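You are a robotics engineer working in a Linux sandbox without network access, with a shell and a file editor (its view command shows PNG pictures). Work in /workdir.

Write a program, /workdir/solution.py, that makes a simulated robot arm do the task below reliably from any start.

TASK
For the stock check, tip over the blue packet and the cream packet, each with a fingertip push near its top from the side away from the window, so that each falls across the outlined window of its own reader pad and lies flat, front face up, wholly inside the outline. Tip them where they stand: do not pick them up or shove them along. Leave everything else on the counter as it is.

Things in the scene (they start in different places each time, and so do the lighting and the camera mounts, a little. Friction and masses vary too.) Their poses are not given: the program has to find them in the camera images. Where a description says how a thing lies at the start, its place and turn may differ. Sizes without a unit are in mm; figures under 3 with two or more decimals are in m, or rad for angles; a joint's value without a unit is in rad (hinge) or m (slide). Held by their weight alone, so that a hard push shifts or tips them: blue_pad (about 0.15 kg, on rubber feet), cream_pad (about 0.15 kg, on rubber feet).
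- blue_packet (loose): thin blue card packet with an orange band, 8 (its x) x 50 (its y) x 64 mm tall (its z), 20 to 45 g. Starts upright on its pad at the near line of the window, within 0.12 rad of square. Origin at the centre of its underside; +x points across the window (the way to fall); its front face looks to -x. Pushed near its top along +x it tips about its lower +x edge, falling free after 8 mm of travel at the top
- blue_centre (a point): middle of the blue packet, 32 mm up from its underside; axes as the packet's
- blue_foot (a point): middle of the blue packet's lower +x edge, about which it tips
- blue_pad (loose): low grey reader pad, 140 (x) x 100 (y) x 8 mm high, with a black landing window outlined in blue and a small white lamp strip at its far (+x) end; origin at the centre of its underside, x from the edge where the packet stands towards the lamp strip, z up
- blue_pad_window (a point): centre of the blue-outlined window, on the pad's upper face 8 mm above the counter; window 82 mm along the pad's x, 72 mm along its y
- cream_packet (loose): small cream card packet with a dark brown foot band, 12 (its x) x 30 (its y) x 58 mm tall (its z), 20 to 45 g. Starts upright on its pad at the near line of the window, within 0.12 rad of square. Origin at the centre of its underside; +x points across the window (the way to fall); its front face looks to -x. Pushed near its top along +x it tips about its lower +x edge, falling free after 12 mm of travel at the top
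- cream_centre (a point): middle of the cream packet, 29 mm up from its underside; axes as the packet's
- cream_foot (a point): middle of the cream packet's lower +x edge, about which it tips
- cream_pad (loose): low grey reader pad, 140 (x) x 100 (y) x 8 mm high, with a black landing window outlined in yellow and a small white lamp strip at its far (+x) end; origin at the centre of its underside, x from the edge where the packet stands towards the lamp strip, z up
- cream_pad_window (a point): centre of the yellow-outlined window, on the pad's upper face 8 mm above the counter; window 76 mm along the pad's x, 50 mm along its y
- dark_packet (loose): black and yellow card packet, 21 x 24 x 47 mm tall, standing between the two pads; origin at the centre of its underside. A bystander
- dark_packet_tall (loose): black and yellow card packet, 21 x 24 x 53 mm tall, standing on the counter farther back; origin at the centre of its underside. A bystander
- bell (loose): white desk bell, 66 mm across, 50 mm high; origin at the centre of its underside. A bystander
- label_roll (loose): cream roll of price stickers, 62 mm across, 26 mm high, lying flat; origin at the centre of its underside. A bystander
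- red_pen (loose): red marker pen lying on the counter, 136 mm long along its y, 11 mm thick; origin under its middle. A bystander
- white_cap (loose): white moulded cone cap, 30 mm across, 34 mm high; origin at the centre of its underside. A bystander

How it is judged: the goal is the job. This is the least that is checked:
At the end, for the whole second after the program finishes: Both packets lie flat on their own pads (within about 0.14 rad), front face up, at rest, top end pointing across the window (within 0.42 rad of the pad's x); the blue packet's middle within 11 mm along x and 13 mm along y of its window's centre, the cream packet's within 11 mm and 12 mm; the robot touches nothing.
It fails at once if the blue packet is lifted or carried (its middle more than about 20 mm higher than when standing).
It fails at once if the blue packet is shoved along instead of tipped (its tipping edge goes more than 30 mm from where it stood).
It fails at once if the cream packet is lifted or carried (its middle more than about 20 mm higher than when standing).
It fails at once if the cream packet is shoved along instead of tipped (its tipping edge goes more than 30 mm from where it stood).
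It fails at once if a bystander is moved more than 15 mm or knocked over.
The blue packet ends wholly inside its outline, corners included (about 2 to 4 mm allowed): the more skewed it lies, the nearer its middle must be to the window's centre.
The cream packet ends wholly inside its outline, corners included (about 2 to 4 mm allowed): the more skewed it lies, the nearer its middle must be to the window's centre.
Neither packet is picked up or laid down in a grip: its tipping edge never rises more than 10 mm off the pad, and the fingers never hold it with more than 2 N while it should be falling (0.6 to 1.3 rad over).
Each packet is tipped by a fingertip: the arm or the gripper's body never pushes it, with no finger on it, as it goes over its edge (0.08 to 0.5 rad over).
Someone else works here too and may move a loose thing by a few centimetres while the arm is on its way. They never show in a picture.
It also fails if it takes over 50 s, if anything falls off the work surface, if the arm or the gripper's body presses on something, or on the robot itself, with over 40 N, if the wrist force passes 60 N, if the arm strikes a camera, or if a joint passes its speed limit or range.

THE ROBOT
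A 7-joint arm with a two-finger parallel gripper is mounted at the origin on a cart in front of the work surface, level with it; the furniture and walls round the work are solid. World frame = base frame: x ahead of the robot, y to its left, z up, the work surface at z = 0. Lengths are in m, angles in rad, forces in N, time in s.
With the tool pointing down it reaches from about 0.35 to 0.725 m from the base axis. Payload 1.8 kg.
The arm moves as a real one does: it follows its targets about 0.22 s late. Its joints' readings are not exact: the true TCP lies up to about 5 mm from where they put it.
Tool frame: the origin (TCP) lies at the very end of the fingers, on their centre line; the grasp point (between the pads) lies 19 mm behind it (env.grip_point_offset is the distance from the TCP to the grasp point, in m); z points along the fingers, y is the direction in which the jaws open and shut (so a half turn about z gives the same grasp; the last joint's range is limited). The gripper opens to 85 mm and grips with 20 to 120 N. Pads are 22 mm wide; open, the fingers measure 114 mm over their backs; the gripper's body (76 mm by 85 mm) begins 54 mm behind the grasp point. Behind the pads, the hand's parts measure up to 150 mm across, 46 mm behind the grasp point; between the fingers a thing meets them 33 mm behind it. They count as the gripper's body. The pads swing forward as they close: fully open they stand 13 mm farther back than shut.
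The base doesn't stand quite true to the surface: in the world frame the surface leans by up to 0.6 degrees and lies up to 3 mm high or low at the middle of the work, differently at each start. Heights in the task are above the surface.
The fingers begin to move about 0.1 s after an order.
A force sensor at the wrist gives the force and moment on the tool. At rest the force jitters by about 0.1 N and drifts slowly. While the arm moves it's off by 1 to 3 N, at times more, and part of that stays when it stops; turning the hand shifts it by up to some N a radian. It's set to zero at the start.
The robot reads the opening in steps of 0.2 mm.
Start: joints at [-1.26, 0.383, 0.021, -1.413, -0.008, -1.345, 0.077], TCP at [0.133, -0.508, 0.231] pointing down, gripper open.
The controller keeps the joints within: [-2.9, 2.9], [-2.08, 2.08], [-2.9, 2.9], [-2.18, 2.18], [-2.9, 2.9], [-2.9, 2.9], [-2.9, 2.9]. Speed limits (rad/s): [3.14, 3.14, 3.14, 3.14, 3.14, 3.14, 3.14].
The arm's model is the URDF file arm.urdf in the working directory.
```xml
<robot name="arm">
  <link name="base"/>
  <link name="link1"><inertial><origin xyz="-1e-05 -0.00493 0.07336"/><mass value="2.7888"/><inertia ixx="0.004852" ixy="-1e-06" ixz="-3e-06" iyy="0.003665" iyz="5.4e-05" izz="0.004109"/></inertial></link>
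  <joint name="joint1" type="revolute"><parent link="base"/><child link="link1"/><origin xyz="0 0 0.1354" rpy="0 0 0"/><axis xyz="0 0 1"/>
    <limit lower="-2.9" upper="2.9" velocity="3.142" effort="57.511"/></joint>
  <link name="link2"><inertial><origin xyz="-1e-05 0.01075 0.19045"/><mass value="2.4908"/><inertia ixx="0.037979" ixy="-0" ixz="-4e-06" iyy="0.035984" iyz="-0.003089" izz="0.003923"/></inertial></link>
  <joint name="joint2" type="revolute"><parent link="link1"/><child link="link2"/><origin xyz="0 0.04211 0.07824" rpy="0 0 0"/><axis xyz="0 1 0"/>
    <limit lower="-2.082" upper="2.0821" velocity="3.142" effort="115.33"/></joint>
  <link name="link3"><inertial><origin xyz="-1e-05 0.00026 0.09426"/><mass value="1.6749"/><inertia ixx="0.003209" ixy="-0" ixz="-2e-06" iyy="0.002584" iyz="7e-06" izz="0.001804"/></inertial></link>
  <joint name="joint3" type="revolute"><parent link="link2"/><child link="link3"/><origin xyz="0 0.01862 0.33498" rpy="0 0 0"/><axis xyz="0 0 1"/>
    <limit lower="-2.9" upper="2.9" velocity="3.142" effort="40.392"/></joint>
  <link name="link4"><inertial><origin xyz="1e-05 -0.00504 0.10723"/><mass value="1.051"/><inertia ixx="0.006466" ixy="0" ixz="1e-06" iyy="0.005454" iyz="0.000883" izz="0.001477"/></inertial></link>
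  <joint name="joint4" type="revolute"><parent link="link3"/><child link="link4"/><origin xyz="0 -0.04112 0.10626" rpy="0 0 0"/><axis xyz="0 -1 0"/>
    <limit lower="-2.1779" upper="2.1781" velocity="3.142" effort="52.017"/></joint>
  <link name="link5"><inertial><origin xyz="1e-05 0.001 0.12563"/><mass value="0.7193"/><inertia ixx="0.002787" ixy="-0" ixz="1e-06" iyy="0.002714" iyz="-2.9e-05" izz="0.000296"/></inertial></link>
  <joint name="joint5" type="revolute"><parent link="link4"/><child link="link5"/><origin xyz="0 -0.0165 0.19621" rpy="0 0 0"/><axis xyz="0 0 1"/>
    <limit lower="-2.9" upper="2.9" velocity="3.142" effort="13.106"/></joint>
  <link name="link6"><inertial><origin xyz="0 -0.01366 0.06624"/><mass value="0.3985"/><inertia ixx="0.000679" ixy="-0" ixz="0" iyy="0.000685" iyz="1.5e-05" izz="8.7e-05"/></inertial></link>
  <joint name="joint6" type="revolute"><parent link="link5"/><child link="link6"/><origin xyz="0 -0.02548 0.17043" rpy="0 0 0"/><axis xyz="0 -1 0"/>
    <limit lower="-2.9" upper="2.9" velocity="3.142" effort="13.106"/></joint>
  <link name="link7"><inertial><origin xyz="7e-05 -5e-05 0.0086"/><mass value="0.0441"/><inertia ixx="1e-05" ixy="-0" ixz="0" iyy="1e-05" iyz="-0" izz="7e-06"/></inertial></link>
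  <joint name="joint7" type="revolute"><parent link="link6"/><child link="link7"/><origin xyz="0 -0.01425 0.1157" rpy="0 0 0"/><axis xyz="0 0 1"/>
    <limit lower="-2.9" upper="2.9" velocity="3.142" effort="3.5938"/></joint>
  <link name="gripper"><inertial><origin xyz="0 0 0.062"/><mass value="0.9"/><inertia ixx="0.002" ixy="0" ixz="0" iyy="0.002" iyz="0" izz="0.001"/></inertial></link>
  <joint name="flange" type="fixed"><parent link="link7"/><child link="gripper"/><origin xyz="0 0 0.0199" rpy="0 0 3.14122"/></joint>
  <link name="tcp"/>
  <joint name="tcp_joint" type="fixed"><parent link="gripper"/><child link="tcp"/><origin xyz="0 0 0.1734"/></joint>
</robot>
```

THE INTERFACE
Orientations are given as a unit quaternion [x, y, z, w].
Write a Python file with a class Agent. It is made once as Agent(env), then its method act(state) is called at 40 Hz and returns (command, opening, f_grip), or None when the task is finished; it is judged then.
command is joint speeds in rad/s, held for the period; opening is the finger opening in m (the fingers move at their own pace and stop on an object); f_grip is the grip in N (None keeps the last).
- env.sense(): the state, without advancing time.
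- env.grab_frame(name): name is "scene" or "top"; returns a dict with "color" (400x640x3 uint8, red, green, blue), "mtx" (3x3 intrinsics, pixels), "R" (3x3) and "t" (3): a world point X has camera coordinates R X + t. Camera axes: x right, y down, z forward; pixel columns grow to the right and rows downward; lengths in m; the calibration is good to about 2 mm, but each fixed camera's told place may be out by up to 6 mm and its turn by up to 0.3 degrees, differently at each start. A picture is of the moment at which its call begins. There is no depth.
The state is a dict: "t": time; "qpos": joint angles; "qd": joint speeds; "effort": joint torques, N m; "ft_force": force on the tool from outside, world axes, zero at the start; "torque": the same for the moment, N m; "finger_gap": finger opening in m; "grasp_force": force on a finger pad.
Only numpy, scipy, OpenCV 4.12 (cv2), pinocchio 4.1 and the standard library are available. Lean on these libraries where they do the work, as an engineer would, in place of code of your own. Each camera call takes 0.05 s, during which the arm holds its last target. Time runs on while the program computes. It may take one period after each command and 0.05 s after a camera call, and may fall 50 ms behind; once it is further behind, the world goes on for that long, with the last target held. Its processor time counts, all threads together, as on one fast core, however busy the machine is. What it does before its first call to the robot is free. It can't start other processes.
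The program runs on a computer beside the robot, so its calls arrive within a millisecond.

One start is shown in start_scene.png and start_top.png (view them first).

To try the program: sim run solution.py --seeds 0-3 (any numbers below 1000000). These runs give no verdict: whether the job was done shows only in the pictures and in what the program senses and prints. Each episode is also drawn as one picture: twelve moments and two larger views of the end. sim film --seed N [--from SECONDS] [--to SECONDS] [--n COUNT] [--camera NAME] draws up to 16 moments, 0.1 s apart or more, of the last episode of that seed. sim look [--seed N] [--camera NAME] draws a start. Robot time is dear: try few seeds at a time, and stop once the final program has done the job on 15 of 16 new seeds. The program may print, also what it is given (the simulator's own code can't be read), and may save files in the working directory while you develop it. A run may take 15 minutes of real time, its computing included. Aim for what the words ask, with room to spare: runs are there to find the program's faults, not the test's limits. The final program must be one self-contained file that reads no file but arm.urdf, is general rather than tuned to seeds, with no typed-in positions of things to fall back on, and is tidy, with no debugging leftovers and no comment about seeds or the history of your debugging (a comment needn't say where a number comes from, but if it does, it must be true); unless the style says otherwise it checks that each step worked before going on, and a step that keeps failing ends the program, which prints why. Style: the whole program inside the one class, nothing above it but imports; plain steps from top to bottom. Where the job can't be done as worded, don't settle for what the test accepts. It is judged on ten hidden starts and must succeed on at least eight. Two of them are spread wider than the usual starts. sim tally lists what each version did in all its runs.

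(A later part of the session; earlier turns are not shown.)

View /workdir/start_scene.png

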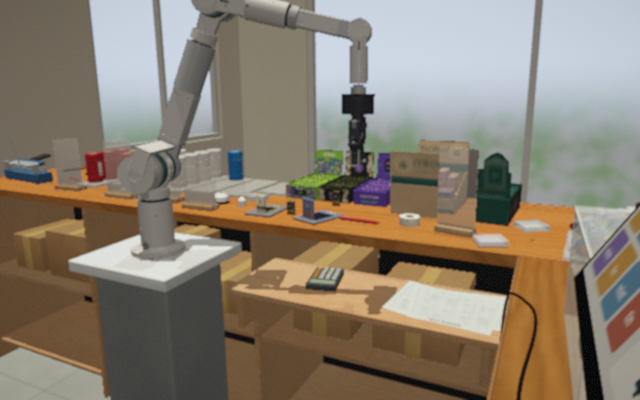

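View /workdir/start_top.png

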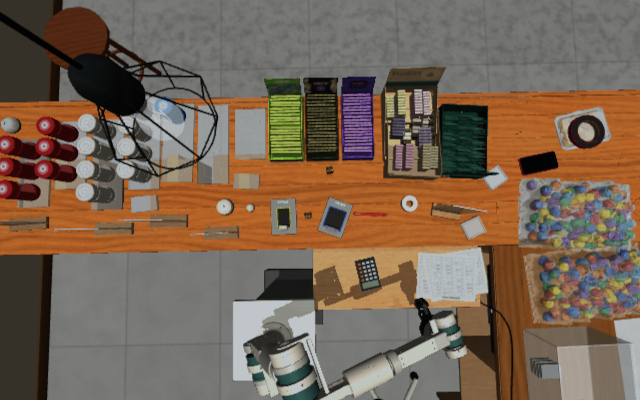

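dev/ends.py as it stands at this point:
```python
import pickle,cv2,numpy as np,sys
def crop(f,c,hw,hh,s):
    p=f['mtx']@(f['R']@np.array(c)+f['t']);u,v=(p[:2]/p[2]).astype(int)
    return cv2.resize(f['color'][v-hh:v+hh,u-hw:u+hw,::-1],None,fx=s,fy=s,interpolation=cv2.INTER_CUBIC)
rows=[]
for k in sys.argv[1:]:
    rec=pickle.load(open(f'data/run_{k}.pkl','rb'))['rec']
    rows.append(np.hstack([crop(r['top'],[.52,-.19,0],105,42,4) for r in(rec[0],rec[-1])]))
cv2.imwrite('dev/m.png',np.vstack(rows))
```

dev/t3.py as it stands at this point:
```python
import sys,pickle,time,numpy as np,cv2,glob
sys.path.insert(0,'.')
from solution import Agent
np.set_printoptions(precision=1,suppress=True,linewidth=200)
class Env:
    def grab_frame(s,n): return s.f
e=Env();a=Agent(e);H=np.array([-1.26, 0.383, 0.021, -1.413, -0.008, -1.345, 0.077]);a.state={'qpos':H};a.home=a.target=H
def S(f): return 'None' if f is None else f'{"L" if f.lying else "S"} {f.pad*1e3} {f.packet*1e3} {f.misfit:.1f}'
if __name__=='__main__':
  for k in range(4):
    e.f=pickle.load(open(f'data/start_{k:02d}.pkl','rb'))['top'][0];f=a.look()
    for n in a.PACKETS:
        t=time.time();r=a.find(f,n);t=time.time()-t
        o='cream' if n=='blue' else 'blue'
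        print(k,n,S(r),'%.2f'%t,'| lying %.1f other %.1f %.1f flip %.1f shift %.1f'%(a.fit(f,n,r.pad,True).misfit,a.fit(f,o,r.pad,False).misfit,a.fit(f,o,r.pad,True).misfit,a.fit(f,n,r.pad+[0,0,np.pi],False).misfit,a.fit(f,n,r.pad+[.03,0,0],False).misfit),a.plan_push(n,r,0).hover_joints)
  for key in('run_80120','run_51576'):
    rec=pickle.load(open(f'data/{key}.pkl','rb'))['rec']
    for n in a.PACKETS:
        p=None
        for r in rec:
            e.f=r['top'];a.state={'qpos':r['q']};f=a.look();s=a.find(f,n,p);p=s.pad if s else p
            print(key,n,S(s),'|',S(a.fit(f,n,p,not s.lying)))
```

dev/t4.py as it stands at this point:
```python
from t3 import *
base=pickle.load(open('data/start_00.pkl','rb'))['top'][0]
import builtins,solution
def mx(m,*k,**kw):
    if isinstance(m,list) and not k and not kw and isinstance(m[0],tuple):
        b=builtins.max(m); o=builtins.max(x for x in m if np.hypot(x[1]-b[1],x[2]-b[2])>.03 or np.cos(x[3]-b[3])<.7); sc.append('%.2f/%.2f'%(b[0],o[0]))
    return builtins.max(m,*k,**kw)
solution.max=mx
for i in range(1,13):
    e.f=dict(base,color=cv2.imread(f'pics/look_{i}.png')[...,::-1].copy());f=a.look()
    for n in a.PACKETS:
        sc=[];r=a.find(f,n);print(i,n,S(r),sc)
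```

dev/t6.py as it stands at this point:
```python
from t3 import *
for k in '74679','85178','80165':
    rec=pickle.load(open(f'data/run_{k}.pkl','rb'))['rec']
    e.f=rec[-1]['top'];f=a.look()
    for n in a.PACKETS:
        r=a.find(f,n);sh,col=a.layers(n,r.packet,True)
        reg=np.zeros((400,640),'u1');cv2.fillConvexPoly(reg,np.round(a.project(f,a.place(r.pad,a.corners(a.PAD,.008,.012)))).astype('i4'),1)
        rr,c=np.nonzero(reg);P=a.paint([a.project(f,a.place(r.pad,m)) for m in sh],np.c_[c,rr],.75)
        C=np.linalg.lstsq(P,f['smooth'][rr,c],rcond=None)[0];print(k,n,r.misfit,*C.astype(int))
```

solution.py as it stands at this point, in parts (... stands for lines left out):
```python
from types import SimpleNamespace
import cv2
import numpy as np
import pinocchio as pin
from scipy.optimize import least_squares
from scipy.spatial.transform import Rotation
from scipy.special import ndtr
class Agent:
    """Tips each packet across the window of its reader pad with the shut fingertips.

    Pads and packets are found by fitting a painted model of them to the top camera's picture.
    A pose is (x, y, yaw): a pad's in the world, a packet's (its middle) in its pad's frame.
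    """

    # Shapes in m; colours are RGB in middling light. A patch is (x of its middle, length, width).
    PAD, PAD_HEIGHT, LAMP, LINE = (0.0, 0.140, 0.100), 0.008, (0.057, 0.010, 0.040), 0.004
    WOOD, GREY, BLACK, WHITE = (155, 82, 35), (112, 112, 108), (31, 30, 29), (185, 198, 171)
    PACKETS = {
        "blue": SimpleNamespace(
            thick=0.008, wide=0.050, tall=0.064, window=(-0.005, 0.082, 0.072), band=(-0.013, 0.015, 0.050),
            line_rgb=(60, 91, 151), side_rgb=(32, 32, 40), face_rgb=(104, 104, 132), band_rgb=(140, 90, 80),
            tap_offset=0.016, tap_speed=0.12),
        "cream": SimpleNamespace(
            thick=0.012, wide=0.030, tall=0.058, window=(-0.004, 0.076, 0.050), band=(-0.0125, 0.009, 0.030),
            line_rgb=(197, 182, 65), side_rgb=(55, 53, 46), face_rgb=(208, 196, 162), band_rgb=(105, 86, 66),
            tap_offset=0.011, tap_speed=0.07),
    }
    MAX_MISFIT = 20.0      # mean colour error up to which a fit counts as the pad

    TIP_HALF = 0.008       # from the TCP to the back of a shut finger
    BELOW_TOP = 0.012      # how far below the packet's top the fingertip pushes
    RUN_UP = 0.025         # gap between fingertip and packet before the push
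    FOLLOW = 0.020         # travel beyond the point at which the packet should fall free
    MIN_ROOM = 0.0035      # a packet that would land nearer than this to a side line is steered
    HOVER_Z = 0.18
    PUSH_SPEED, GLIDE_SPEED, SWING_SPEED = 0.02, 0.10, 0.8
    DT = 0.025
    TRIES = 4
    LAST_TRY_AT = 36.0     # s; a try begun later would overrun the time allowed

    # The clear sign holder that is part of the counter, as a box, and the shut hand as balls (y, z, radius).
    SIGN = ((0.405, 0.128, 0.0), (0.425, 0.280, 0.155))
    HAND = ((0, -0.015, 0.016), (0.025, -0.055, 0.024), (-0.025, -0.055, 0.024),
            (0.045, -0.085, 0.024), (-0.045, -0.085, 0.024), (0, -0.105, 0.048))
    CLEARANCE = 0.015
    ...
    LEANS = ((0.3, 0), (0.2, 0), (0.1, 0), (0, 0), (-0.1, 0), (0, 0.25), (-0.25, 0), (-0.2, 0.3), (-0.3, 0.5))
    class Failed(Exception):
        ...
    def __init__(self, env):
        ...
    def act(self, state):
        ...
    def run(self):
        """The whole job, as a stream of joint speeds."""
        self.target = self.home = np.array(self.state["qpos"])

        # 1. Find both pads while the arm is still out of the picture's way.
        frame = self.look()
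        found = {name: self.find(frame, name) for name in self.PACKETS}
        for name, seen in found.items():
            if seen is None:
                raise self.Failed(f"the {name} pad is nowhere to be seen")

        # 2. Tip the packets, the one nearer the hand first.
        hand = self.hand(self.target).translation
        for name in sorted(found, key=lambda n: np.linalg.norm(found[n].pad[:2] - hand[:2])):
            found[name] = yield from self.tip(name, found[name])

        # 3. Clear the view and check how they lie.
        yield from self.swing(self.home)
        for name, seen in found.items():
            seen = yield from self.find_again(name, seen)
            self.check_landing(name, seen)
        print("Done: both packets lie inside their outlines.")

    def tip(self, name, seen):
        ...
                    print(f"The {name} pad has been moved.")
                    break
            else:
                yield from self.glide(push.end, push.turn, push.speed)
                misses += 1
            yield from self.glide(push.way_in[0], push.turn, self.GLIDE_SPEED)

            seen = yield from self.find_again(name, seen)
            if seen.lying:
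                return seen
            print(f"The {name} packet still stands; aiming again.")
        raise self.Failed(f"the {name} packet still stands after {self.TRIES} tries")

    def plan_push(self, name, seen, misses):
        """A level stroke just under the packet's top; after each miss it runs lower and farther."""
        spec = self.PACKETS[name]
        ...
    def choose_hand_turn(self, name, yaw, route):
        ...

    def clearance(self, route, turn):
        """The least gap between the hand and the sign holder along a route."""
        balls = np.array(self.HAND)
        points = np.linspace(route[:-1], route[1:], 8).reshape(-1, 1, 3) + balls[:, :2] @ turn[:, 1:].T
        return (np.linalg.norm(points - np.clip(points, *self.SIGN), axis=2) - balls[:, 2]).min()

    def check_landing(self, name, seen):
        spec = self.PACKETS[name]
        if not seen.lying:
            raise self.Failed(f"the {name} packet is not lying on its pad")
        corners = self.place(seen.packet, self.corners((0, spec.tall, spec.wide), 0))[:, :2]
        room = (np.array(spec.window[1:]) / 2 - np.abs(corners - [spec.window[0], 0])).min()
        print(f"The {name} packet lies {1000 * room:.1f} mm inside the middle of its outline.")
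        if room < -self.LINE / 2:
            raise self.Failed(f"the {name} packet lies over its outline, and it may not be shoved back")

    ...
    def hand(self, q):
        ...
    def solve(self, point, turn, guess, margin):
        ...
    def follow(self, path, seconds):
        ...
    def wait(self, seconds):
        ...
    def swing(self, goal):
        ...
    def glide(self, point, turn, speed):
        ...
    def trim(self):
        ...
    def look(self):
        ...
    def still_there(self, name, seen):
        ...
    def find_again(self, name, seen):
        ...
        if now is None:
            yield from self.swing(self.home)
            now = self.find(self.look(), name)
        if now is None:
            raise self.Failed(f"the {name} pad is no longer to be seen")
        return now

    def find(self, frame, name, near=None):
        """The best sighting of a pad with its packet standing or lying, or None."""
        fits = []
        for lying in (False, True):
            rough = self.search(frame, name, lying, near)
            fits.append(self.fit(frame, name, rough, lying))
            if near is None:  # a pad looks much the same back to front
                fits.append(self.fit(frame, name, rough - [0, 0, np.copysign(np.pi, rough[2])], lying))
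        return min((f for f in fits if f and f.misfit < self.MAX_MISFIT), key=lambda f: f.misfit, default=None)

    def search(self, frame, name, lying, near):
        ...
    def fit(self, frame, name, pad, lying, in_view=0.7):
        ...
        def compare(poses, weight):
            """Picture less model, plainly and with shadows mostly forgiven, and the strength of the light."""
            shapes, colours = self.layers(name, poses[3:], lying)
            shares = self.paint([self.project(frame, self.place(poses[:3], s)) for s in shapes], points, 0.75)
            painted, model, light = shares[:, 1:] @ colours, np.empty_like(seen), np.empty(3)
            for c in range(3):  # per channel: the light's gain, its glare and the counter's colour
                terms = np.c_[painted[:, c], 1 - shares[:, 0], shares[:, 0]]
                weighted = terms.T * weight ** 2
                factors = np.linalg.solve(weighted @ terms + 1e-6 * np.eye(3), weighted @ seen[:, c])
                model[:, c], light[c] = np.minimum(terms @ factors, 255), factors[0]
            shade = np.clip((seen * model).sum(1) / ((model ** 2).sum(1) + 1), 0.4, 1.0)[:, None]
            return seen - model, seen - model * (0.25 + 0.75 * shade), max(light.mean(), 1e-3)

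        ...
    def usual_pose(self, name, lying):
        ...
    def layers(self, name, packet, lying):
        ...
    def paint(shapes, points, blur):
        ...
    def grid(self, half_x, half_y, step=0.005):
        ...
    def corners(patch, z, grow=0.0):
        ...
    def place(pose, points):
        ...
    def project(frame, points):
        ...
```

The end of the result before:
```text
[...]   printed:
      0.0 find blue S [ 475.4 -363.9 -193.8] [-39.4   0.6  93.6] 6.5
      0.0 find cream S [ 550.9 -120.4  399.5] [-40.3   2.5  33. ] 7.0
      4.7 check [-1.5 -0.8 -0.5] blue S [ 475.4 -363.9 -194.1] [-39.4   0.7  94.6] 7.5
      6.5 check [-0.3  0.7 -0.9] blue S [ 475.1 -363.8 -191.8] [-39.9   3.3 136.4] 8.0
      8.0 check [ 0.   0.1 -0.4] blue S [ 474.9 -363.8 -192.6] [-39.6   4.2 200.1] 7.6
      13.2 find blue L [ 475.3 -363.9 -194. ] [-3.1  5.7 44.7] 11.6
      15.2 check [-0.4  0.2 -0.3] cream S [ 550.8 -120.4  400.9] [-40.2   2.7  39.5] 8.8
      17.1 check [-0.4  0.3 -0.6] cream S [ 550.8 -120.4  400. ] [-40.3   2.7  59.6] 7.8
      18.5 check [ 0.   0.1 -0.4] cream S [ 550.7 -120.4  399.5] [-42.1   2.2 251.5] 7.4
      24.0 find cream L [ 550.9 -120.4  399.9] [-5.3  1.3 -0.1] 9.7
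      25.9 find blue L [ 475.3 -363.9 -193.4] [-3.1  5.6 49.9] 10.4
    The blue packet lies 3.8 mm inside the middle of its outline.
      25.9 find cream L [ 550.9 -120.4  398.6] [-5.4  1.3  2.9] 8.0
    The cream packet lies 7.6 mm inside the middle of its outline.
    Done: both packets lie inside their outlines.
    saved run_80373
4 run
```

```bash
cd /workdir; python3 dev/ends.py 50621 25057 75469 85024 80373; sed -i "s/'74679','85178','80165'/'75469','85024','74679'/" dev/t6.py; sed -i 's/r=a.find(f,n);sh/a.MAX_MISFIT=30;r=a.find(f,n);sh/; s/\*C.astype(int))/*C.astype(int),f["color"][rr,c].max(0))/' dev/t6.py; python3 dev/t6.py
```

View /workdir/dev/m.png

```text
75469 blue 10.324840497901247 [183  98  37] [165 161 147] [166 191 183] [ 84 114 165] [40 39 41] [32 38 37] [118 119 142] [167 108  88] [195 206 215]
75469 cream 19.728595163859705 [182  96  36] [170 165 151] [171 192 189] [173 180  83] [62 60 44] [26 29 48] [194 203 183] [121  96  67] [198 210 217]
85024 blue 10.51596353844797 [164  88  33] [153 148 140] [180 195 184] [ 95 123 174] [33 35 43] [41 38 27] [102 108 139] [149  98  85] [194 202 202]
85024 cream 13.335652669579865 [163  86  32] [150 145 137] [176 190 181] [182 181  74] [46 44 37] [52 57 47] [193 195 178] [104  85  59] [199 204 199]
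74679 blue 12.375735042338546 [150  82  33] [152 147 147] [196 205 182] [ 85 111 161] [57 58 62] [48 45 37] [ 94 100 131] [143  94  84] [230 233 215]
74679 cream 13.086570809907883 [148  79  31] [154 149 150] [196 205 182] [203 179  88] [69 66 57] [68 66 60] [215 202 173] [87 72 58] [231 230 214]
```

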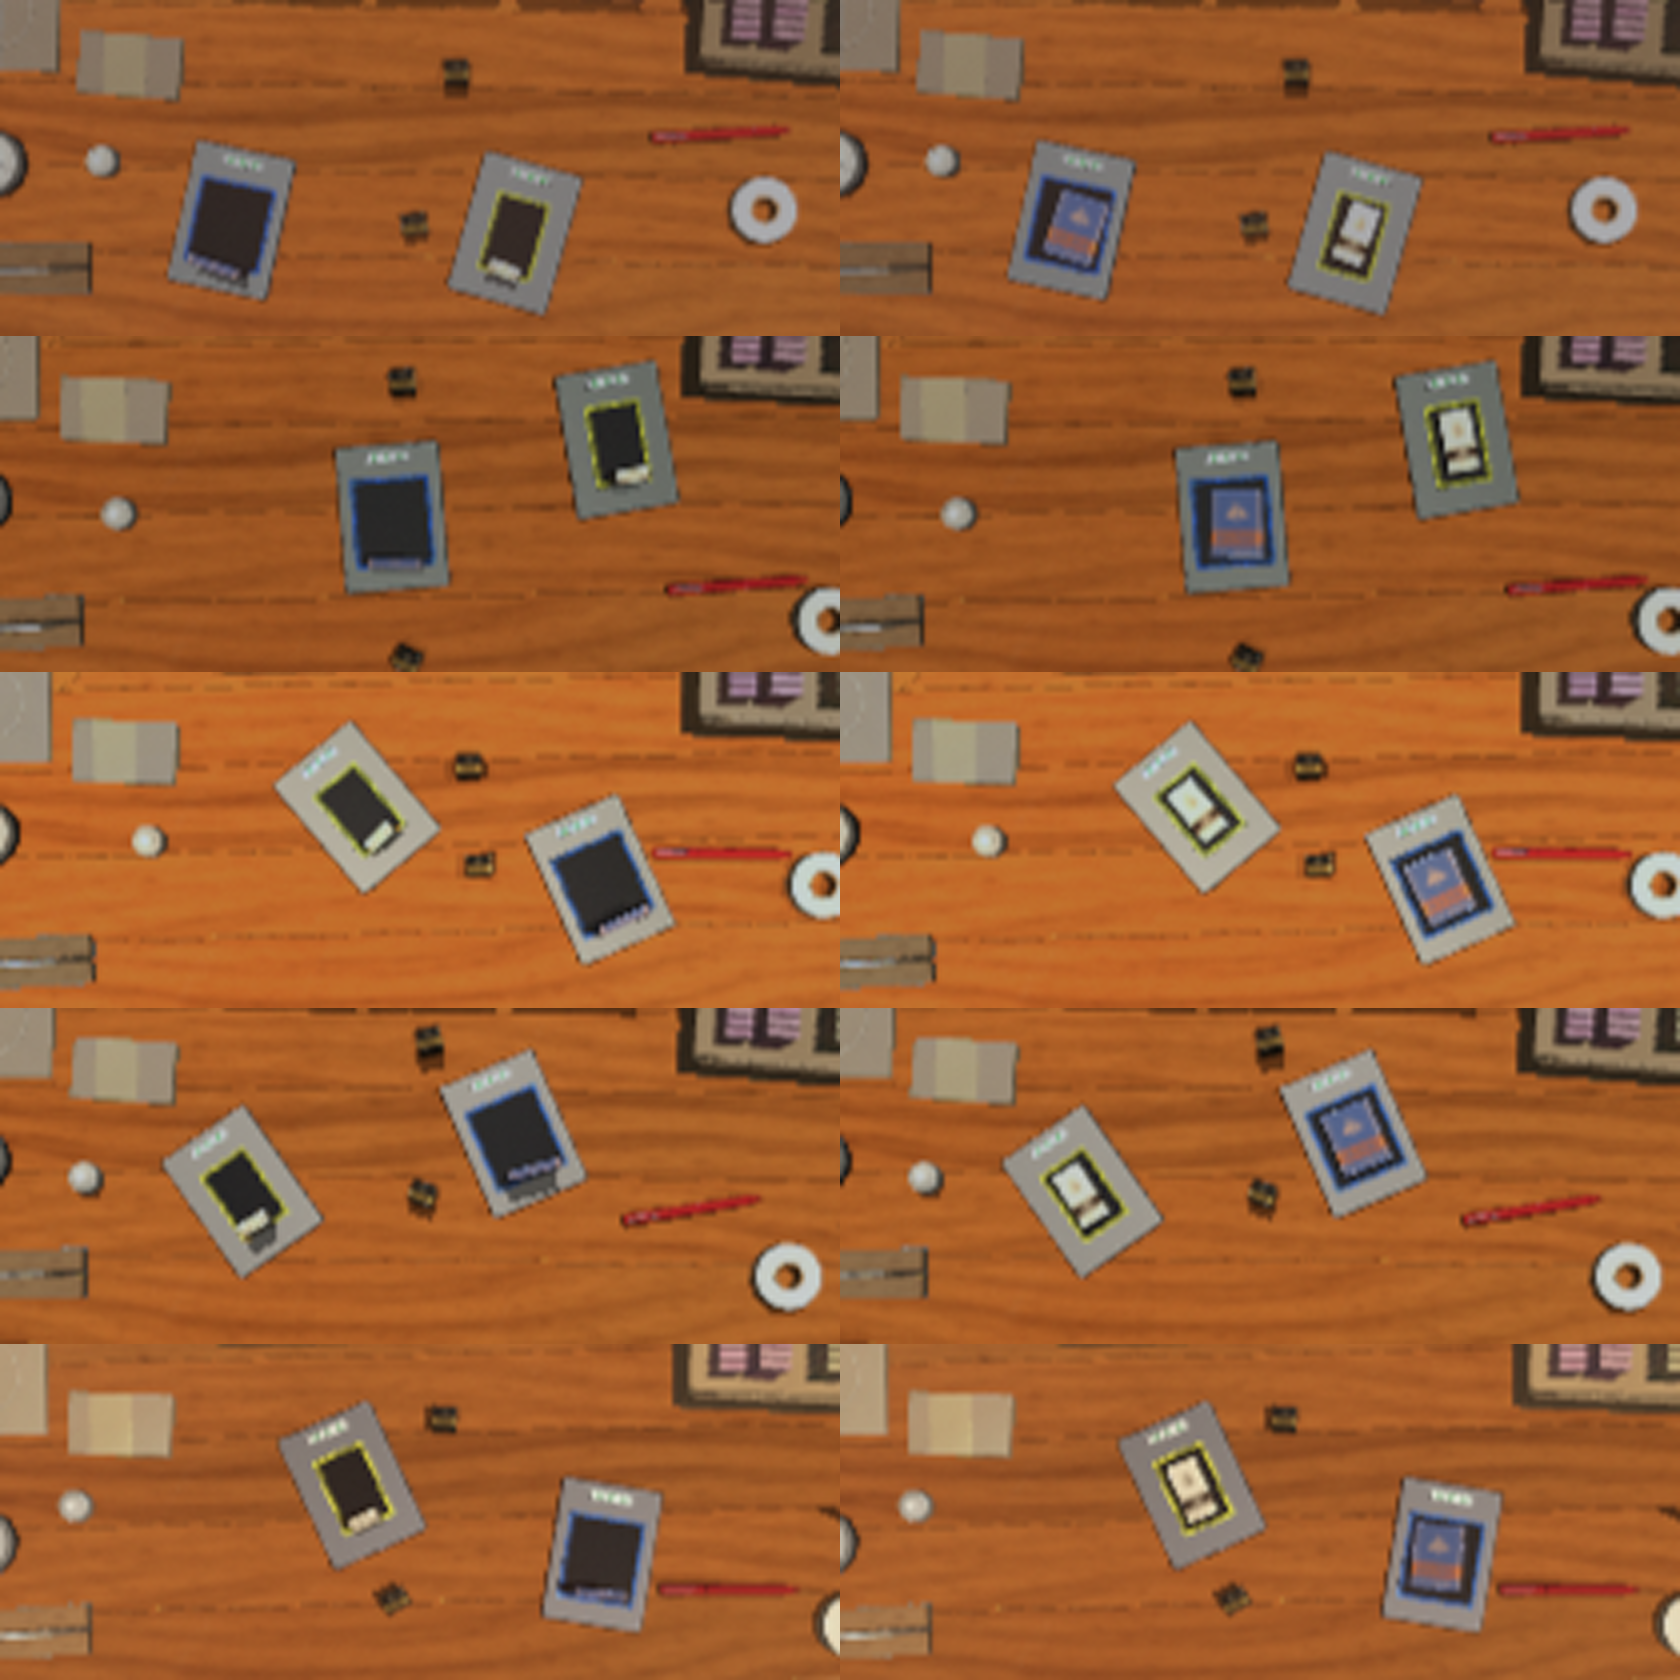

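```bash
cd /workdir; python3 - <<'E'
s=open('solution.py').read()
def rep(a,b):
    global s
    assert a in s,a
    s=s.replace(a,b)
a=s.index("            painted, model, light =");b=s.index("            shade = np.clip")
s=s[:a]+'''            painted, bright = shares[:, 1:] @ colours, shares[:, 1:] @ np.maximum(colours - self.HIGHLIGHT, 0)
            model, light = np.empty_like(seen), np.empty(3)
            for c in range(3):  # per channel: the light's gain, clipped highlights, glare, the counter's colour
                terms = np.c_[painted[:, c], bright[:, c], 1 - shares[:, 0], shares[:, 0]]
                weighted = terms.T * weight ** 2
                factors = np.linalg.solve(weighted @ terms + 1e-6 * np.eye(4), weighted @ seen[:, c])
                model[:, c], light[c] = terms @ factors, factors[0]
'''+s[b:]
rep("    MAX_MISFIT =","    HIGHLIGHT = 125        # colour level above which strong light may clip\n    MAX_MISFIT =")
rep("""            seen = yield from self.find_again(name, seen)
            if seen.lying:
                return seen
""","""            before = seen
            seen = yield from self.find_again(name, before)
            if seen.lying:
                return seen
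            if not misses:  # untouched, it stands on its pad as it did when the hand was not in the way
                seen.packet = before.packet
""")
open('solution.py','w').write(s)
E
cat > dev/t11.py <<'E'
from t3 import *
for k in sorted(glob.glob('data/run_*')):
    rec=pickle.load(open(k,'rb'))['rec']
    for n in a.PACKETS:
        o=[]
        for r,ly in((rec[0],False),(rec[-1],True)):
            e.f=r['top'];a.state={'qpos':r['q']};f=a.look();s=a.find(f,n);assert s.lying==ly
            o.append('%s %4.1f other %4.1f flip %4.1f'%(s.packet*1e3,s.misfit,a.fit(f,n,s.pad,not ly).misfit,a.fit(f,n,s.pad+[0,0,np.pi],ly).misfit))
        seq=''
        for r in rec:
            e.f=r['top'];a.state={'qpos':r['q']};x=a.find(a.look(),n,s.pad);seq+='-' if x is None else 'L' if x.lying else 'S'
        print(k[9:14],n[0],*[x.ljust(52) for x in o],seq)
E
OMP_NUM_THREADS=1 python3 dev/t11.py; OMP_NUM_THREADS=1 python3 dev/t4.py | cut -c1-66
```

```text
25057 b [-45.9  -1.1 -58.1]  7.2 other 13.9 flip 12.5        [ -8.   -5.  -99.6]  9.1 other 39.9 flip 24.9        SSSSSSSSLLL
25057 c [-38.3  -1.7  42. ]  7.1 other 10.9 flip 12.4        [-1.8 -0.2 16.6]  7.5 other 840.4 flip 18.6          SSSSLLLLLLL
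50621 b [ -44.8   -2.1 -150.2]  5.7 other 14.5 flip 10.9     [  -6.7   -8.2 -111.8]  7.3 other 34.5 flip 54.6     SSSSSSSSSSSSSSLLL
50621 c [ -36.7    2.2 -103.3]  5.1 other  7.6 flip  8.4     [  -0.3   -1.2 -108.6]  5.3 other 64.5 flip 12.9     SSSSSSSSLLLLLLLLL
51576 b [-43.5   2.1  45.8]  5.7 other 13.8 flip 10.8        [-8.1  2.7 48.3]  7.1 other 47.7 flip 20.9           SSSSSL
51576 c [-37.6  -1.4  27.4]  6.3 other 10.5 flip 12.5        [-3.   0.3 32.3]  6.9 other 256.1 flip 20.6          SSSLLL
74679 b [-43.9   0.9 -16.3]  6.7 other 12.9 flip 11.1        [ -7.5  -0.5 -23. ] 10.3 other 18.1 flip 23.9        SSSLLLLLL
74679 c [-40.5   2.7 -44.1]  6.5 other  9.3 flip  9.5        [ -2.8  -0.  -37.8]  6.7 other 43.5 flip 15.0        SSSSSSLLL
75469 b [-42.8   2.    2.5]  5.4 other 12.7 flip  9.1        [-6.5  3.6  5.2]  7.4 other 23.2 flip 20.5           SSSSLLLLLLLL
75469 c [-40.2   2.7 101.3]  5.0 other  9.1 flip  7.5        [ -3.7   1.9 -13.3]  5.2 other 23.5 flip  9.8        SSSSSSSSLLLL
80120 b [-39.3   1.4  57.3]  5.5 other 12.5 flip 12.7        [-2.   4.2 47.8]  7.3 other 38.1 flip 23.2           SSSSSSLLL
80120 c [-42.5   3.3  87. ]  5.3 other 11.2 flip 12.5        [-6.7  4.6 48.9]  6.2 other 85.8 flip 20.5           SSSLLLLLL
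80165 b [-41.7   4.6   6.9]  5.4 other 12.2 flip  9.5        [ -4.2   1.8 -26.6]  7.1 other 41.5 flip 22.2        SSSSSSLLL
80165 c [-37.6   4.2  88.1]  5.3 other  8.3 flip  9.2        [ -1.9   7.8 111. ]  6.0 other 61.7 flip 13.3        SSSLLLLLL
80373 b [-39.4   0.6  93.6]  6.0 other 12.8 flip 10.7        [-3.2  5.3 54.2]  9.5 other 26.1 flip 23.1           SSSSLLLLLLL
80373 c [-40.2   2.2  45.6]  6.4 other  9.7 flip 11.1        [-5.4  1.3 -4.6]  7.2 other 58.6 flip 18.3           SSSSSSSSLLL
85024 b [ -42.4   -0.5 -122. ]  6.4 other 12.8 flip 10.6     [ -4.7  -0.  -13.1]  8.1 other 22.7 flip 23.5        SSSSLLLLLLL
85024 c [-37.1   4.5 -54.1]  5.5 other  7.7 flip  9.8        [ -3.    2.4 -49.7]  5.3 other 28.2 flip 11.8        SSSSSSSSLLL
85178 b [-38.1  -0.5  -6.9]  6.9 other 12.9 flip 12.1        [ -2.4   0.3 -19.8]  9.3 other 33.6 flip 21.3        SSSLLLLLL
85178 c [-37.2   3.3 -48.4]  5.3 other  8.6 flip  9.5        [ -1.5   2.4 -27.7]  5.8 other 56.0 flip 15.3        SSSSSSLLL
98314 b [-41.8   1.4 -29.6]  7.0 other 13.9 flip 12.0        [ -3.7  -0.1 -27.5]  8.1 other 43.1 flip 21.8        SSSSSSLLL
98314 c [-39.   -0.6  96. ]  5.6 other 10.1 flip 12.8        [-2.   2.8 91.5]  6.1 other 111.4 flip 18.9          SSSLLLLLL
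1 blue S [ 499.   -89.8 -622.9] [-40.2   4.    0.4] 5.5 ['0.95/0.9
1 cream S [ 477.  -332.7 -476.1] [-35.9   4.8  87.9] 5.4 ['0.89/0.
2 blue S [ 533.7 -368.4 -324.8] [-36.2   0.4 -25. ] 9.3 ['0.89/0.8
2 cream S [ 473.6    6.7 -689.5] [-34.8   5.4 -43.6] 7.6 ['0.88/0.
3 blue S [ 463.7   -1.8 -231.4] [ -42.5   -1.8 -147.4] 7.9 ['0.93/
3 cream S [ 446.3 -272.9 -294.4] [ -34.8    2.9 -116.1] 7.2 ['0.88
4 blue S [ 502.7 -141.    61.5] [-45.1  -2.3 -60.5] 7.1 ['0.94/0.8
4 cream S [ 572.5 -358.1  147.2] [-37.2  -2.6  40.1] 7.3 ['0.88/0.
5 blue S [ 453.8 -350.9  399.2] [-40.5   0.7  33. ] 6.1 ['0.93/0.9
5 cream S [ 527.4 -119.6  676.7] [-37.8   1.2 103.1] 6.2 ['0.84/0.
6 blue S [ 536.6 -300.5  388.8] [ -38.8   -2.  -125.1] 8.4 ['0.91/
6 cream S [486.5 -39.5 586.4] [-33.8   4.1 -45.7] 7.5 ['0.82/0.78'
7 blue S [ 462.2 -345.1 -185. ] [-37.6   1.3  95.1] 8.8 ['0.94/0.8
7 cream S [ 533.4 -106.9  408. ] [-38.1   1.7  67.4] 8.9 ['0.93/0.
8 blue S [ 528.1  -48.2 -740.3] [-38.4   0.6  11.6] 7.9 ['0.94/0.8
8 cream S [ 482.5 -423.4 -579.5] [-38.    0.1  37.8] 8.2 ['0.83/0.
9 blue S [ 398.4 -403.7  -34.2] [-40.4  -0.5 -52.4] 9.9 ['0.93/0.8
9 cream S [ 438.1 -130.2 -468.9] [ -35.4    0.  -114.3] 9.0 ['0.89
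10 blue S [ 575.7 -211.9 -361. ] [-39.9  -1.5 -83. ] 7.7 ['0.93/0.
10 cream S [ 485.2   15.4 -742.4] [-39.9   3.2  13.7] 7.5 ['0.88/0
11 blue S [ 522.6 -213.9  548.7] [-39.2   0.7  34.2] 6.6 ['0.97/0.
11 cream S [437.1  23.3 323.8] [-35.3  -0.4 -84. ] 6.0 ['0.89/0.82
12 blue S [ 537.9 -260.8  398.8] [-40.1  -0.9  20. ] 6.8 ['0.94/0.
12 cream S [534.5 -78.8 539.3] [-34.7   3.1  57.9] 6.6 ['0.83/0.82
```

```bash
cd /workdir; python3 - <<'E'
s=open('solution.py').read()
def rep(a,b):
    global s
    assert a in s,a
    s=s.replace(a,b)
rep("found = {name: self.find(frame, name) for","found = {name: self.find(frame, name, may_lie=False) for")
rep("def find(self, frame, name, near=None):","def find(self, frame, name, near=None, may_lie=True):")
rep("for lying in (False, True):","for lying in (False, True) if may_lie else (False,):")
rep("    # Shapes in m; colours are RGB in middling light. A patch is (x of its middle, length, width).\n","    # Shapes in m; colours are RGB in middling light. A patch is (x of its middle, length, width).\n    # The tap is the off-centre stroke that steers a packet's fall: how far aside, and its mean speed.\n")
rep("    PUSH_SPEED, GLIDE_SPEED, SWING_SPEED = 0.02, 0.10, 0.8\n","    PUSH_SPEED, GLIDE_SPEED, SWING_SPEED = 0.02, 0.10, 0.8  # means, in m/s, m/s and rad/s\n")
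rep("""        print(f"The {name} packet lies {1000 * room:.1f} mm inside the middle of its outline.")
        if room < -self.LINE / 2:
            raise self.Failed(f"the {name} packet lies over its outline, and it may not be shoved back")
""","""        print(f"The {name} packet lies flat, with {1000 * room:.1f} mm to spare to the middle of its outline.")
        return room
""")
rep("""        for name, seen in found.items():
            seen = yield from self.find_again(name, seen)
            self.check_landing(name, seen)
""","""        outside = []
        for name, seen in found.items():
            seen = yield from self.find_again(name, seen)
            if self.room_to_spare(name, seen) < 0:
                outside.append(name)
        if outside:
            raise self.Failed(f"not wholly inside the outline, and not to be shoved back: {', '.join(outside)}")
""")
rep("""    def check_landing(self, name, seen):
""","""    def room_to_spare(self, name, seen):
        \"\"\"How far inside its outline the fallen packet's worst corner is.\"\"\"
""")
open('solution.py','w').write(s)
E
cat solution.py; awk 'length>120' solution.py; sim run solution.py --seeds 100-105 | grep -v drawn
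```

```text
from types import SimpleNamespace

import cv2
import numpy as np
import pinocchio as pin
from scipy.optimize import least_squares
from scipy.spatial.transform import Rotation
from scipy.special import ndtr


class Agent:
    """Tips each packet across the window of its reader pad with the shut fingertips.

    Pads and packets are found by fitting a painted model of them to the top camera's picture.
    A pose is (x, y, yaw): a pad's in the world, a packet's (its middle) in its pad's frame.
    """

    # Shapes in m; colours are RGB in middling light. A patch is (x of its middle, length, width).
    # The tap is the off-centre stroke that steers a packet's fall: how far aside, and its mean speed.
    PAD, PAD_HEIGHT, LAMP, LINE = (0.0, 0.140, 0.100), 0.008, (0.057, 0.010, 0.040), 0.004
    WOOD, GREY, BLACK, WHITE = (155, 82, 35), (112, 112, 108), (31, 30, 29), (185, 198, 171)
    PACKETS = {
        "blue": SimpleNamespace(
            thick=0.008, wide=0.050, tall=0.064, window=(-0.005, 0.082, 0.072), band=(-0.013, 0.015, 0.050),
            line_rgb=(60, 91, 151), side_rgb=(32, 32, 40), face_rgb=(104, 104, 132), band_rgb=(140, 90, 80),
            tap_offset=0.016, tap_speed=0.12),
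        "cream": SimpleNamespace(
            thick=0.012, wide=0.030, tall=0.058, window=(-0.004, 0.076, 0.050), band=(-0.0125, 0.009, 0.030),
            line_rgb=(197, 182, 65), side_rgb=(55, 53, 46), face_rgb=(208, 196, 162), band_rgb=(105, 86, 66),
            tap_offset=0.011, tap_speed=0.07),
    }
    HIGHLIGHT = 125        # colour level above which strong light may clip
    MAX_MISFIT = 20.0      # mean colour error up to which a fit counts as the pad

    TIP_HALF = 0.008       # from the TCP to the back of a shut finger
    BELOW_TOP = 0.012      # how far below the packet's top the fingertip pushes
    RUN_UP = 0.025         # gap between fingertip and packet before the push
    FOLLOW = 0.020         # travel beyond the point at which the packet should fall free
    MIN_ROOM = 0.0035      # a packet that would land nearer than this to a side line is steered
    HOVER_Z = 0.18
    PUSH_SPEED, GLIDE_SPEED, SWING_SPEED = 0.02, 0.10, 0.8  # means, in m/s, m/s and rad/s
    DT = 0.025
    TRIES = 4
    LAST_TRY_AT = 36.0     # s; a try begun later would overrun the time allowed

    # The clear sign holder that is part of the counter, as a box, and the shut hand as balls (y, z, radius).
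    SIGN = ((0.405, 0.128, 0.0), (0.425, 0.280, 0.155))
    HAND = ((0, -0.015, 0.016), (0.025, -0.055, 0.024), (-0.025, -0.055, 0.024),
            (0.045, -0.085, 0.024), (-0.045, -0.085, 0.024), (0, -0.105, 0.048))
    CLEARANCE = 0.015
    # How the hand may lean (back, to the right) from the line of the push, best first.
    LEANS = ((0.3, 0), (0.2, 0), (0.1, 0), (0, 0), (-0.1, 0), (0, 0.25), (-0.25, 0), (-0.2, 0.3), (-0.3, 0.5))

    class Failed(Exception):
        """A step could not be done; the message says why."""

    def __init__(self, env):
        cv2.setNumThreads(1)
        self.env = env
        self.model = pin.buildModelFromUrdf("arm.urdf")
        self.data = self.model.createData()
        self.tcp = self.model.getFrameId("tcp")
        self.state = self.target = self.home = None
        self.steps = self.run()

    def act(self, state):
        self.state = state
        try:
            speeds = next(self.steps, None)
        except self.Failed as why:
            print(f"Stopped: {why}.")
            return None
        return None if speeds is None else (speeds, 0.0, 20.0)

    # ---------------------------------------------------------------- the job

    def run(self):
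        """The whole job, as a stream of joint speeds."""
        self.target = self.home = np.array(self.state["qpos"])

        # 1. Find both pads while the arm is still out of the picture's way.
        frame = self.look()
        found = {name: self.find(frame, name, may_lie=False) for name in self.PACKETS}
        for name, seen in found.items():
            if seen is None:
                raise self.Failed(f"the {name} pad is nowhere to be seen")

        # 2. Tip the packets, the one nearer the hand first.
        hand = self.hand(self.target).translation
        for name in sorted(found, key=lambda n: np.linalg.norm(found[n].pad[:2] - hand[:2])):
            found[name] = yield from self.tip(name, found[name])

        # 3. Clear the view and check how they lie.
        yield from self.swing(self.home)
        outside = []
        for name, seen in found.items():
            seen = yield from self.find_again(name, seen)
            if self.room_to_spare(name, seen) < 0:
                outside.append(name)
        if outside:
            raise self.Failed(f"not wholly inside the outline, and not to be shoved back: {', '.join(outside)}")
        print("Done: both packets lie inside their outlines.")

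    def tip(self, name, seen):
        """Push one packet until it is seen lying down; gives that sighting."""
        misses = 0
        for _ in range(self.TRIES):
            if self.state["t"] > self.LAST_TRY_AT:
                raise self.Failed(f"no time is left to tip the {name} packet")
            push = self.plan_push(name, seen, misses)

            # Come down behind the packet in stages, making sure at each that nobody has moved the pad.
            yield from self.swing(push.hover_joints)
            for point in push.way_in:
                yield from self.glide(point, push.turn, self.GLIDE_SPEED)
                yield from self.trim()
                if not self.still_there(name, seen):
                    print(f"The {name} pad has been moved.")
                    break
            else:
                yield from self.glide(push.end, push.turn, push.speed)
                misses += 1
            yield from self.glide(push.way_in[0], push.turn, self.GLIDE_SPEED)

            before = seen
            seen = yield from self.find_again(name, before)
            if seen.lying:
                return seen
            if not misses:  # untouched, it stands on its pad as it did when the hand was not in the way
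                seen.packet = before.packet
            print(f"The {name} packet still stands; aiming again.")
        raise self.Failed(f"the {name} packet still stands after {self.TRIES} tries")

    def plan_push(self, name, seen, misses):
        """A level stroke just under the packet's top; after each miss it runs lower and farther."""
        spec = self.PACKETS[name]

        # Pushed slowly at its middle, a packet falls the way it faces. If that would bring its top end
        # to a side line, a brisker tap on that side of it turns it back towards the window's middle.
        drift = seen.packet[1] + (spec.tall + spec.thick / 2) * np.sin(seen.packet[2])
        if (spec.window[2] - spec.wide) / 2 - abs(drift) < self.MIN_ROOM and not misses:
            skew, offset, speed = -seen.packet[1] / spec.tall, np.sign(drift) * spec.tap_offset, spec.tap_speed
            print(f"The {name} packet stands askew; steering its fall.")
        else:
            skew, offset, speed = seen.packet[2], 0.0, self.PUSH_SPEED

        yaw = seen.pad[2] + skew
        ahead = np.array([np.cos(yaw), np.sin(yaw), 0.0])
        height = self.PAD_HEIGHT + spec.tall - self.BELOW_TOP - 0.005 * min(misses, 2)
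        spot = self.place(seen.pad, self.place(seen.packet, np.array([-spec.thick / 2, offset, height])))
        touch = spot - self.TIP_HALF * ahead
        start = touch - self.RUN_UP * ahead
        end = touch + (spec.thick + self.FOLLOW + 0.008 * misses) * ahead
        way_in = [np.r_[(start - 0.025 * ahead)[:2], self.HOVER_Z], start - 0.01 * ahead + [0, 0, 0.04], start]

        turn, hover_joints = self.choose_hand_turn(name, yaw, way_in + [end])
        return SimpleNamespace(way_in=way_in, end=end, speed=speed, turn=turn, hover_joints=hover_joints)

    def choose_hand_turn(self, name, yaw, route):
        """How to hold the hand along a route, a finger's back leading, and the joints at the route's start.

        It leans back as far as it can, which keeps the pad in view, or else away from the sign holder.
        """
        options = []
        for rank, (back, right) in enumerate(self.LEANS):
            lean = Rotation.from_euler("ZXY", [yaw, right, np.pi - back])
            for roll in (-np.pi / 2, np.pi / 2):
                turn = (lean * Rotation.from_euler("Z", roll)).as_matrix()
                guess = self.home.copy()
                guess[0] = np.arctan2(route[0][1], route[0][0])
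                guess[6] = (guess[0] - yaw - roll + np.pi) % (2 * np.pi) - np.pi
                joints = [self.solve(point, turn, guess, margin=0.08) for point in route]
                gap = round(min(self.clearance(route, turn), self.CLEARANCE), 4)
                if gap > 0 and all(q is not None for q in joints):
                    options.append(((-gap, rank, abs(joints[0][6] - self.target[6])), turn, joints[0]))
        if not options:
            raise self.Failed(f"the hand cannot get behind the {name} packet")
        return min(options, key=lambda option: option[0])[1:]

    def clearance(self, route, turn):
        """The least gap between the hand and the sign holder along a route."""
        balls = np.array(self.HAND)
        points = np.linspace(route[:-1], route[1:], 8).reshape(-1, 1, 3) + balls[:, :2] @ turn[:, 1:].T
        return (np.linalg.norm(points - np.clip(points, *self.SIGN), axis=2) - balls[:, 2]).min()

    def room_to_spare(self, name, seen):
        """How far inside its outline the fallen packet's worst corner is."""
        spec = self.PACKETS[name]
        if not seen.lying:
            raise self.Failed(f"the {name} packet is not lying on its pad")
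        corners = self.place(seen.packet, self.corners((0, spec.tall, spec.wide), 0))[:, :2]
        room = (np.array(spec.window[1:]) / 2 - np.abs(corners - [spec.window[0], 0])).min()
        print(f"The {name} packet lies flat, with {1000 * room:.1f} mm to spare to the middle of its outline.")
        return room

    # ---------------------------------------------------------------- moving

    def hand(self, q):
        pin.framesForwardKinematics(self.model, self.data, np.asarray(q))
        return self.data.oMf[self.tcp].copy()

    def solve(self, point, turn, guess, margin):
        """Joint angles near the guess that put the TCP at a pose, a margin inside the limits; or None."""
        q = guess.copy()
        for _ in range(50):
            now = self.hand(q)
            error = np.r_[point - now.translation, pin.log3(turn @ now.rotation.T)]
            if np.linalg.norm(error) < 1e-5:
                return q
            jac = pin.computeFrameJacobian(self.model, self.data, q, self.tcp, pin.LOCAL_WORLD_ALIGNED)
            jac[:, 2] = 0.0  # the spare joint stays put, which keeps the elbow up
            step = jac.T @ np.linalg.solve(jac @ jac.T + 1e-5 * np.eye(6), error)
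            q += step / max(1.0, np.abs(step).max() / 0.3)
            q = np.clip(q, self.model.lowerPositionLimit + margin, self.model.upperPositionLimit - margin)
        return None

    def follow(self, path, seconds):
        """Ease along a joint path (a function of 0..1), then let the arm catch up."""
        count = int(np.ceil(seconds / self.DT))
        for i in range(1, count + 1):
            q = path((1 - np.cos(np.pi * i / count)) / 2)
            if q is None:
                raise self.Failed("the hand's path leaves the arm's reach")
            speeds, self.target = (q - self.target) / self.DT, q
            yield speeds
        yield from self.wait(0.5)
        if np.abs(self.state["qpos"] - self.target).max() > 0.08:
            raise self.Failed("the arm is held back from its target")

    def wait(self, seconds):
        for _ in range(round(seconds / self.DT)):
            yield np.zeros(7)

    def swing(self, goal):
        """Move in joint space, high over the counter."""
        origin = self.target
        seconds = max(np.abs(goal - origin).max() / self.SWING_SPEED, 0.8)
        yield from self.follow(lambda s: origin + s * (goal - origin), seconds)

    def glide(self, point, turn, speed):
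        """Move the TCP in a straight line."""
        origin = self.hand(self.target).translation
        distance = np.linalg.norm(point - origin)
        if distance > 1e-4:
            yield from self.follow(lambda s: self.solve(origin + s * (point - origin), turn, self.target, margin=0.03),
                                   distance / speed)

    def trim(self):
        """Take out what is left between the joints' targets and their readings."""
        error = self.target - self.state["qpos"]
        for _ in range(4):
            yield error / (4 * self.DT)
        yield from self.wait(0.3)

    # ---------------------------------------------------------------- seeing

    def look(self):
        """A top picture, with a mask of the pixels that the arm does not hide."""
        frame = dict(self.env.grab_frame("top"))
        frame["smooth"] = cv2.GaussianBlur(frame["color"].astype(np.float32), (0, 0), 0.6)
        frame["clear"] = np.ones(frame["color"].shape[:2], np.uint8)
        hand = self.hand(self.state["qpos"])
        tip, palm = hand.translation, hand.act(np.array([0, 0, -0.07]))
        shoulder, elbow, wrist = (self.data.oMi[joint].translation for joint in (2, 4, 6))
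        for a, b, radius in ((shoulder, elbow, 0.08), (elbow, wrist, 0.06), (wrist, palm, 0.05), (palm, tip, 0.02)):
            for point in np.linspace(a, b, 20):
                pixels = frame["mtx"][0, 0] * radius / (frame["R"] @ point + frame["t"])[2]
                centre = np.round(self.project(frame, point)).astype(int).tolist()
                cv2.circle(frame["clear"], centre, int(pixels) + 2, 0, -1)
        return frame

    def still_there(self, name, seen):
        """Whether the pad is where it was; a pad that the arm hides is taken to be."""
        now = self.fit(self.look(), name, seen.pad, lying=False, in_view=0.2)
        if now is None:
            return True
        return now.misfit < self.MAX_MISFIT and np.all(np.abs(now.pad - seen.pad) < [0.004, 0.004, 0.06])

    def find_again(self, name, seen):
        """Look for a pad round its last place; failing that, clear the view and look everywhere."""
        now = self.find(self.look(), name, seen.pad)
        if now is None:
            yield from self.swing(self.home)
            now = self.find(self.look(), name)
        if now is None:
            raise self.Failed(f"the {name} pad is no longer to be seen")
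        return now

    def find(self, frame, name, near=None, may_lie=True):
        """The best sighting of a pad with its packet standing or lying, or None."""
        fits = []
        for lying in (False, True) if may_lie else (False,):
            rough = self.search(frame, name, lying, near)
            fits.append(self.fit(frame, name, rough, lying))
            if near is None:  # a pad looks much the same back to front
                fits.append(self.fit(frame, name, rough - [0, 0, np.copysign(np.pi, rough[2])], lying))
        return min((f for f in fits if f and f.misfit < self.MAX_MISFIT), key=lambda f: f.misfit, default=None)

    def search(self, frame, name, lying, near):
        """Rough pose of a pad by template matching: round a pose, or at any turn in front of the arm."""
        if near is None:
            centre, span, yaws = (0.5, 0.0), 0.55, np.linspace(-np.pi, np.pi, 32, endpoint=False)
        else:
            centre, span, yaws = near[:2], 0.16, near[2] + np.linspace(-0.6, 0.6, 9)
        cells, area = self.grid(0.075, 0.055), self.grid(span, span)
        shapes, colours = self.layers(name, self.usual_pose(name, lying), lying)
        shares = self.paint([shape[:, :2] for shape in shapes], cells[..., :2].reshape(-1, 2), 0.003)
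        template = (shares @ np.vstack([self.WOOD, colours])).reshape(cells.shape).astype(np.float32)
        matches = []
        for yaw in yaws:
            world = self.place((*centre, yaw), area)
            view = cv2.remap(frame["smooth"], self.project(frame, world).astype(np.float32), None, cv2.INTER_LINEAR)
            _, score, _, (col, row) = cv2.minMaxLoc(cv2.matchTemplate(view, template, cv2.TM_CCOEFF_NORMED))
            matches.append((score, *world[row + cells.shape[0] // 2, col + cells.shape[1] // 2, :2], yaw))
        return np.array(max(matches)[1:])

    def fit(self, frame, name, pad, lying, in_view=0.7):
        """Refine the pad's and the packet's poses on the pixels round a pad; None if too small a share is in view."""
        region = np.zeros_like(frame["clear"])
        border = self.project(frame, self.place(pad, self.corners(self.PAD, self.PAD_HEIGHT, 0.012)))
        cv2.fillConvexPoly(region, np.round(border).astype(np.int32), 1)
        rows, cols = np.nonzero(region & frame["clear"])
        if len(rows) <= in_view * region.sum():
            return None
        points, seen = np.c_[cols, rows].astype(float), frame["smooth"][rows, cols].astype(float)
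        usual = self.usual_pose(name, lying)
        slack = np.array([3e-4, 3e-4, 6e-3] if lying else [1e-4, 2e-4, 8e-3])

        def compare(poses, weight):
            """Picture less model, plainly and with shadows mostly forgiven, and the strength of the light."""
            shapes, colours = self.layers(name, poses[3:], lying)
            shares = self.paint([self.project(frame, self.place(poses[:3], s)) for s in shapes], points, 0.75)
            painted, bright = shares[:, 1:] @ colours, shares[:, 1:] @ np.maximum(colours - self.HIGHLIGHT, 0)
            model, light = np.empty_like(seen), np.empty(3)
            for c in range(3):  # per channel: the light's gain, clipped highlights, glare, the counter's colour
                terms = np.c_[painted[:, c], bright[:, c], 1 - shares[:, 0], shares[:, 0]]
                weighted = terms.T * weight ** 2
                factors = np.linalg.solve(weighted @ terms + 1e-6 * np.eye(4), weighted @ seen[:, c])
                model[:, c], light[c] = terms @ factors, factors[0]
            shade = np.clip((seen * model).sum(1) / ((model ** 2).sum(1) + 1), 0.4, 1.0)[:, None]
            return seen - model, seen - model * (0.25 + 0.75 * shade), max(light.mean(), 1e-3)

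        poses, weight = np.r_[pad, usual], np.ones(len(seen))
        for _ in range(3):
            poses = least_squares(lambda p: np.r_[(compare(p, weight)[1].T * weight).ravel(), (p[3:] - usual) / slack],
                                  poses, x_scale=[1e-3, 1e-3, 0.02] * 2, ftol=1e-3, max_nfev=10).x
            plain, forgiven, light = compare(poses, weight)
            weight = 1 / np.hypot(1, np.linalg.norm(plain, axis=1) / 30)
        misfit = np.linalg.norm(forgiven, axis=1).mean() / light
        return SimpleNamespace(pad=poses[:3], packet=poses[3:], lying=lying, misfit=misfit)

    def usual_pose(self, name, lying):
        """Where on its pad a packet belongs: lying in the window's middle, or standing where it would fall from."""
        spec = self.PACKETS[name]
        return np.array([spec.window[0] - (0 if lying else (spec.tall + spec.thick) / 2), 0, 0])

    def layers(self, name, packet, lying):
        """The convex shapes of a pad and its packet, in the pad's frame and in painting order, and their colours."""
        spec, z = self.PACKETS[name], self.PAD_HEIGHT
        length, top = (spec.tall, z + spec.thick) if lying else (spec.thick, z + spec.tall)
        under, over = (self.place(packet, self.corners((0, length, spec.wide), h)) for h in (z, top))
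        layers = [(self.corners(self.PAD, z), self.GREY),
                  (self.corners(self.LAMP, z), self.WHITE),
                  (self.corners(spec.window, z, self.LINE / 2), spec.line_rgb),
                  (self.corners(spec.window, z, -self.LINE / 2), self.BLACK),
                  (np.vstack([under, over]), spec.side_rgb),
                  (over, spec.face_rgb)]
        if lying:
            layers.append((self.place(packet, self.corners(spec.band, top)), spec.band_rgb))
        return [shape for shape, _ in layers], np.array([rgb for _, rgb in layers], float)

    @staticmethod
    def paint(shapes, points, blur):
        """How much of each point the background and each convex shape covers, later shapes on top."""
        shares = np.ones((len(points), len(shapes) + 1))
        for i, shape in enumerate(shapes, 1):
            hull = shape[cv2.convexHull(shape.astype(np.float32), returnPoints=False)[:, 0]]
            edges = np.roll(hull, -1, 0) - hull
            inward = edges[:, ::-1] * [-1, 1] / np.linalg.norm(edges, axis=1)[:, None]
            depth = points @ inward.T - (hull * inward).sum(1)
            shares[:, i] = ndtr(depth.min(1) / blur)
            shares[:, :i] *= 1 - shares[:, i:i + 1]
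        return shares

    # ---------------------------------------------------------------- geometry

    def grid(self, half_x, half_y, step=0.005):
        nx, ny = round(half_x / step), round(half_y / step)
        x, y = np.mgrid[-nx:nx + 1, -ny:ny + 1] * step
        return np.stack([x, y, np.full_like(x, self.PAD_HEIGHT)], -1)

    @staticmethod
    def corners(patch, z, grow=0.0):
        x, length, width = patch
        signs = np.array([[1, 1, 0], [-1, 1, 0], [-1, -1, 0], [1, -1, 0]])
        return signs * [length / 2 + grow, width / 2 + grow, 0] + [x, 0, z]

    @staticmethod
    def place(pose, points):
        c, s = np.cos(pose[2]), np.sin(pose[2])
        return points @ np.array([[c, s, 0], [-s, c, 0], [0, 0, 1]]) + [pose[0], pose[1], 0]

    @staticmethod
    def project(frame, points):
        p = (points @ frame["R"].T + frame["t"]) @ frame["mtx"].T
        return p[..., :2] / p[..., 2:]
seed 100: ran (24.33 s, 2.08 s of it while the program computed)
  peaks (forces smoothed over 0.04 s; joint_speed as a share of its limit): {'wrist_N': 2.21, 'joint_speed': 0.41}
  printed:
    The cream packet stands askew; steering its fall.
    The blue packet lies flat, with 4.2 mm to spare to the middle of its outline.
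    The cream packet lies flat, with 2.9 mm to spare to the middle of its outline.
    Done: both packets lie inside their outlines.
seed 101: ran (26.82 s, 1.32 s of it while the program computed)
  peaks (forces smoothed over 0.04 s; joint_speed as a share of its limit): {'wrist_N': 3.92, 'joint_speed': 0.39}
  printed:
    The blue packet lies flat, with 5.8 mm to spare to the middle of its outline.
    The cream packet lies flat, with 4.3 mm to spare to the middle of its outline.
    Done: both packets lie inside their outlines.
seed 102: ran (27.13 s, 1.83 s of it while the program computed)
  peaks (forces smoothed over 0.04 s; joint_speed as a share of its limit): {'wrist_N': 3.38, 'joint_speed': 0.39}
  printed:
    The blue packet lies flat, with 7.1 mm to spare to the middle of its outline.
    The cream packet lies flat, with 7.0 mm to spare to the middle of its outline.
    Done: both packets lie inside their outlines.
seed 103: ran (23.56 s, 1.66 s of it while the program computed)
  peaks (forces smoothed over 0.04 s; joint_speed as a share of its limit): {'wrist_N': 3.28, 'joint_speed': 0.39}
  printed:
    The cream packet stands askew; steering its fall.
    The blue packet lies flat, with 6.3 mm to spare to the middle of its outline.
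    The cream packet lies flat, with 6.3 mm to spare to the middle of its outline.
    Done: both packets lie inside their outlines.
seed 104: ran (27.43 s, 2.08 s of it while the program computed)
  peaks (forces smoothed over 0.04 s; joint_speed as a share of its limit): {'wrist_N': 3.21, 'joint_speed': 0.4}
  printed:
    The blue packet lies flat, with 6.7 mm to spare to the middle of its outline.
    The cream packet lies flat, with 4.7 mm to spare to the middle of its outline.
    Done: both packets lie inside their outlines.
seed 105: ran (26.22 s, 1.17 s of it while the program computed)
  peaks (forces smoothed over 0.04 s; joint_speed as a share of its limit): {'wrist_N': 2.72, 'joint_speed': 0.38}
  printed:
    The blue packet lies flat, with 5.6 mm to spare to the middle of its outline.
    The cream packet lies flat, with 7.2 mm to spare to the middle of its outline.
    Done: both packets lie inside their outlines.
6 run
```

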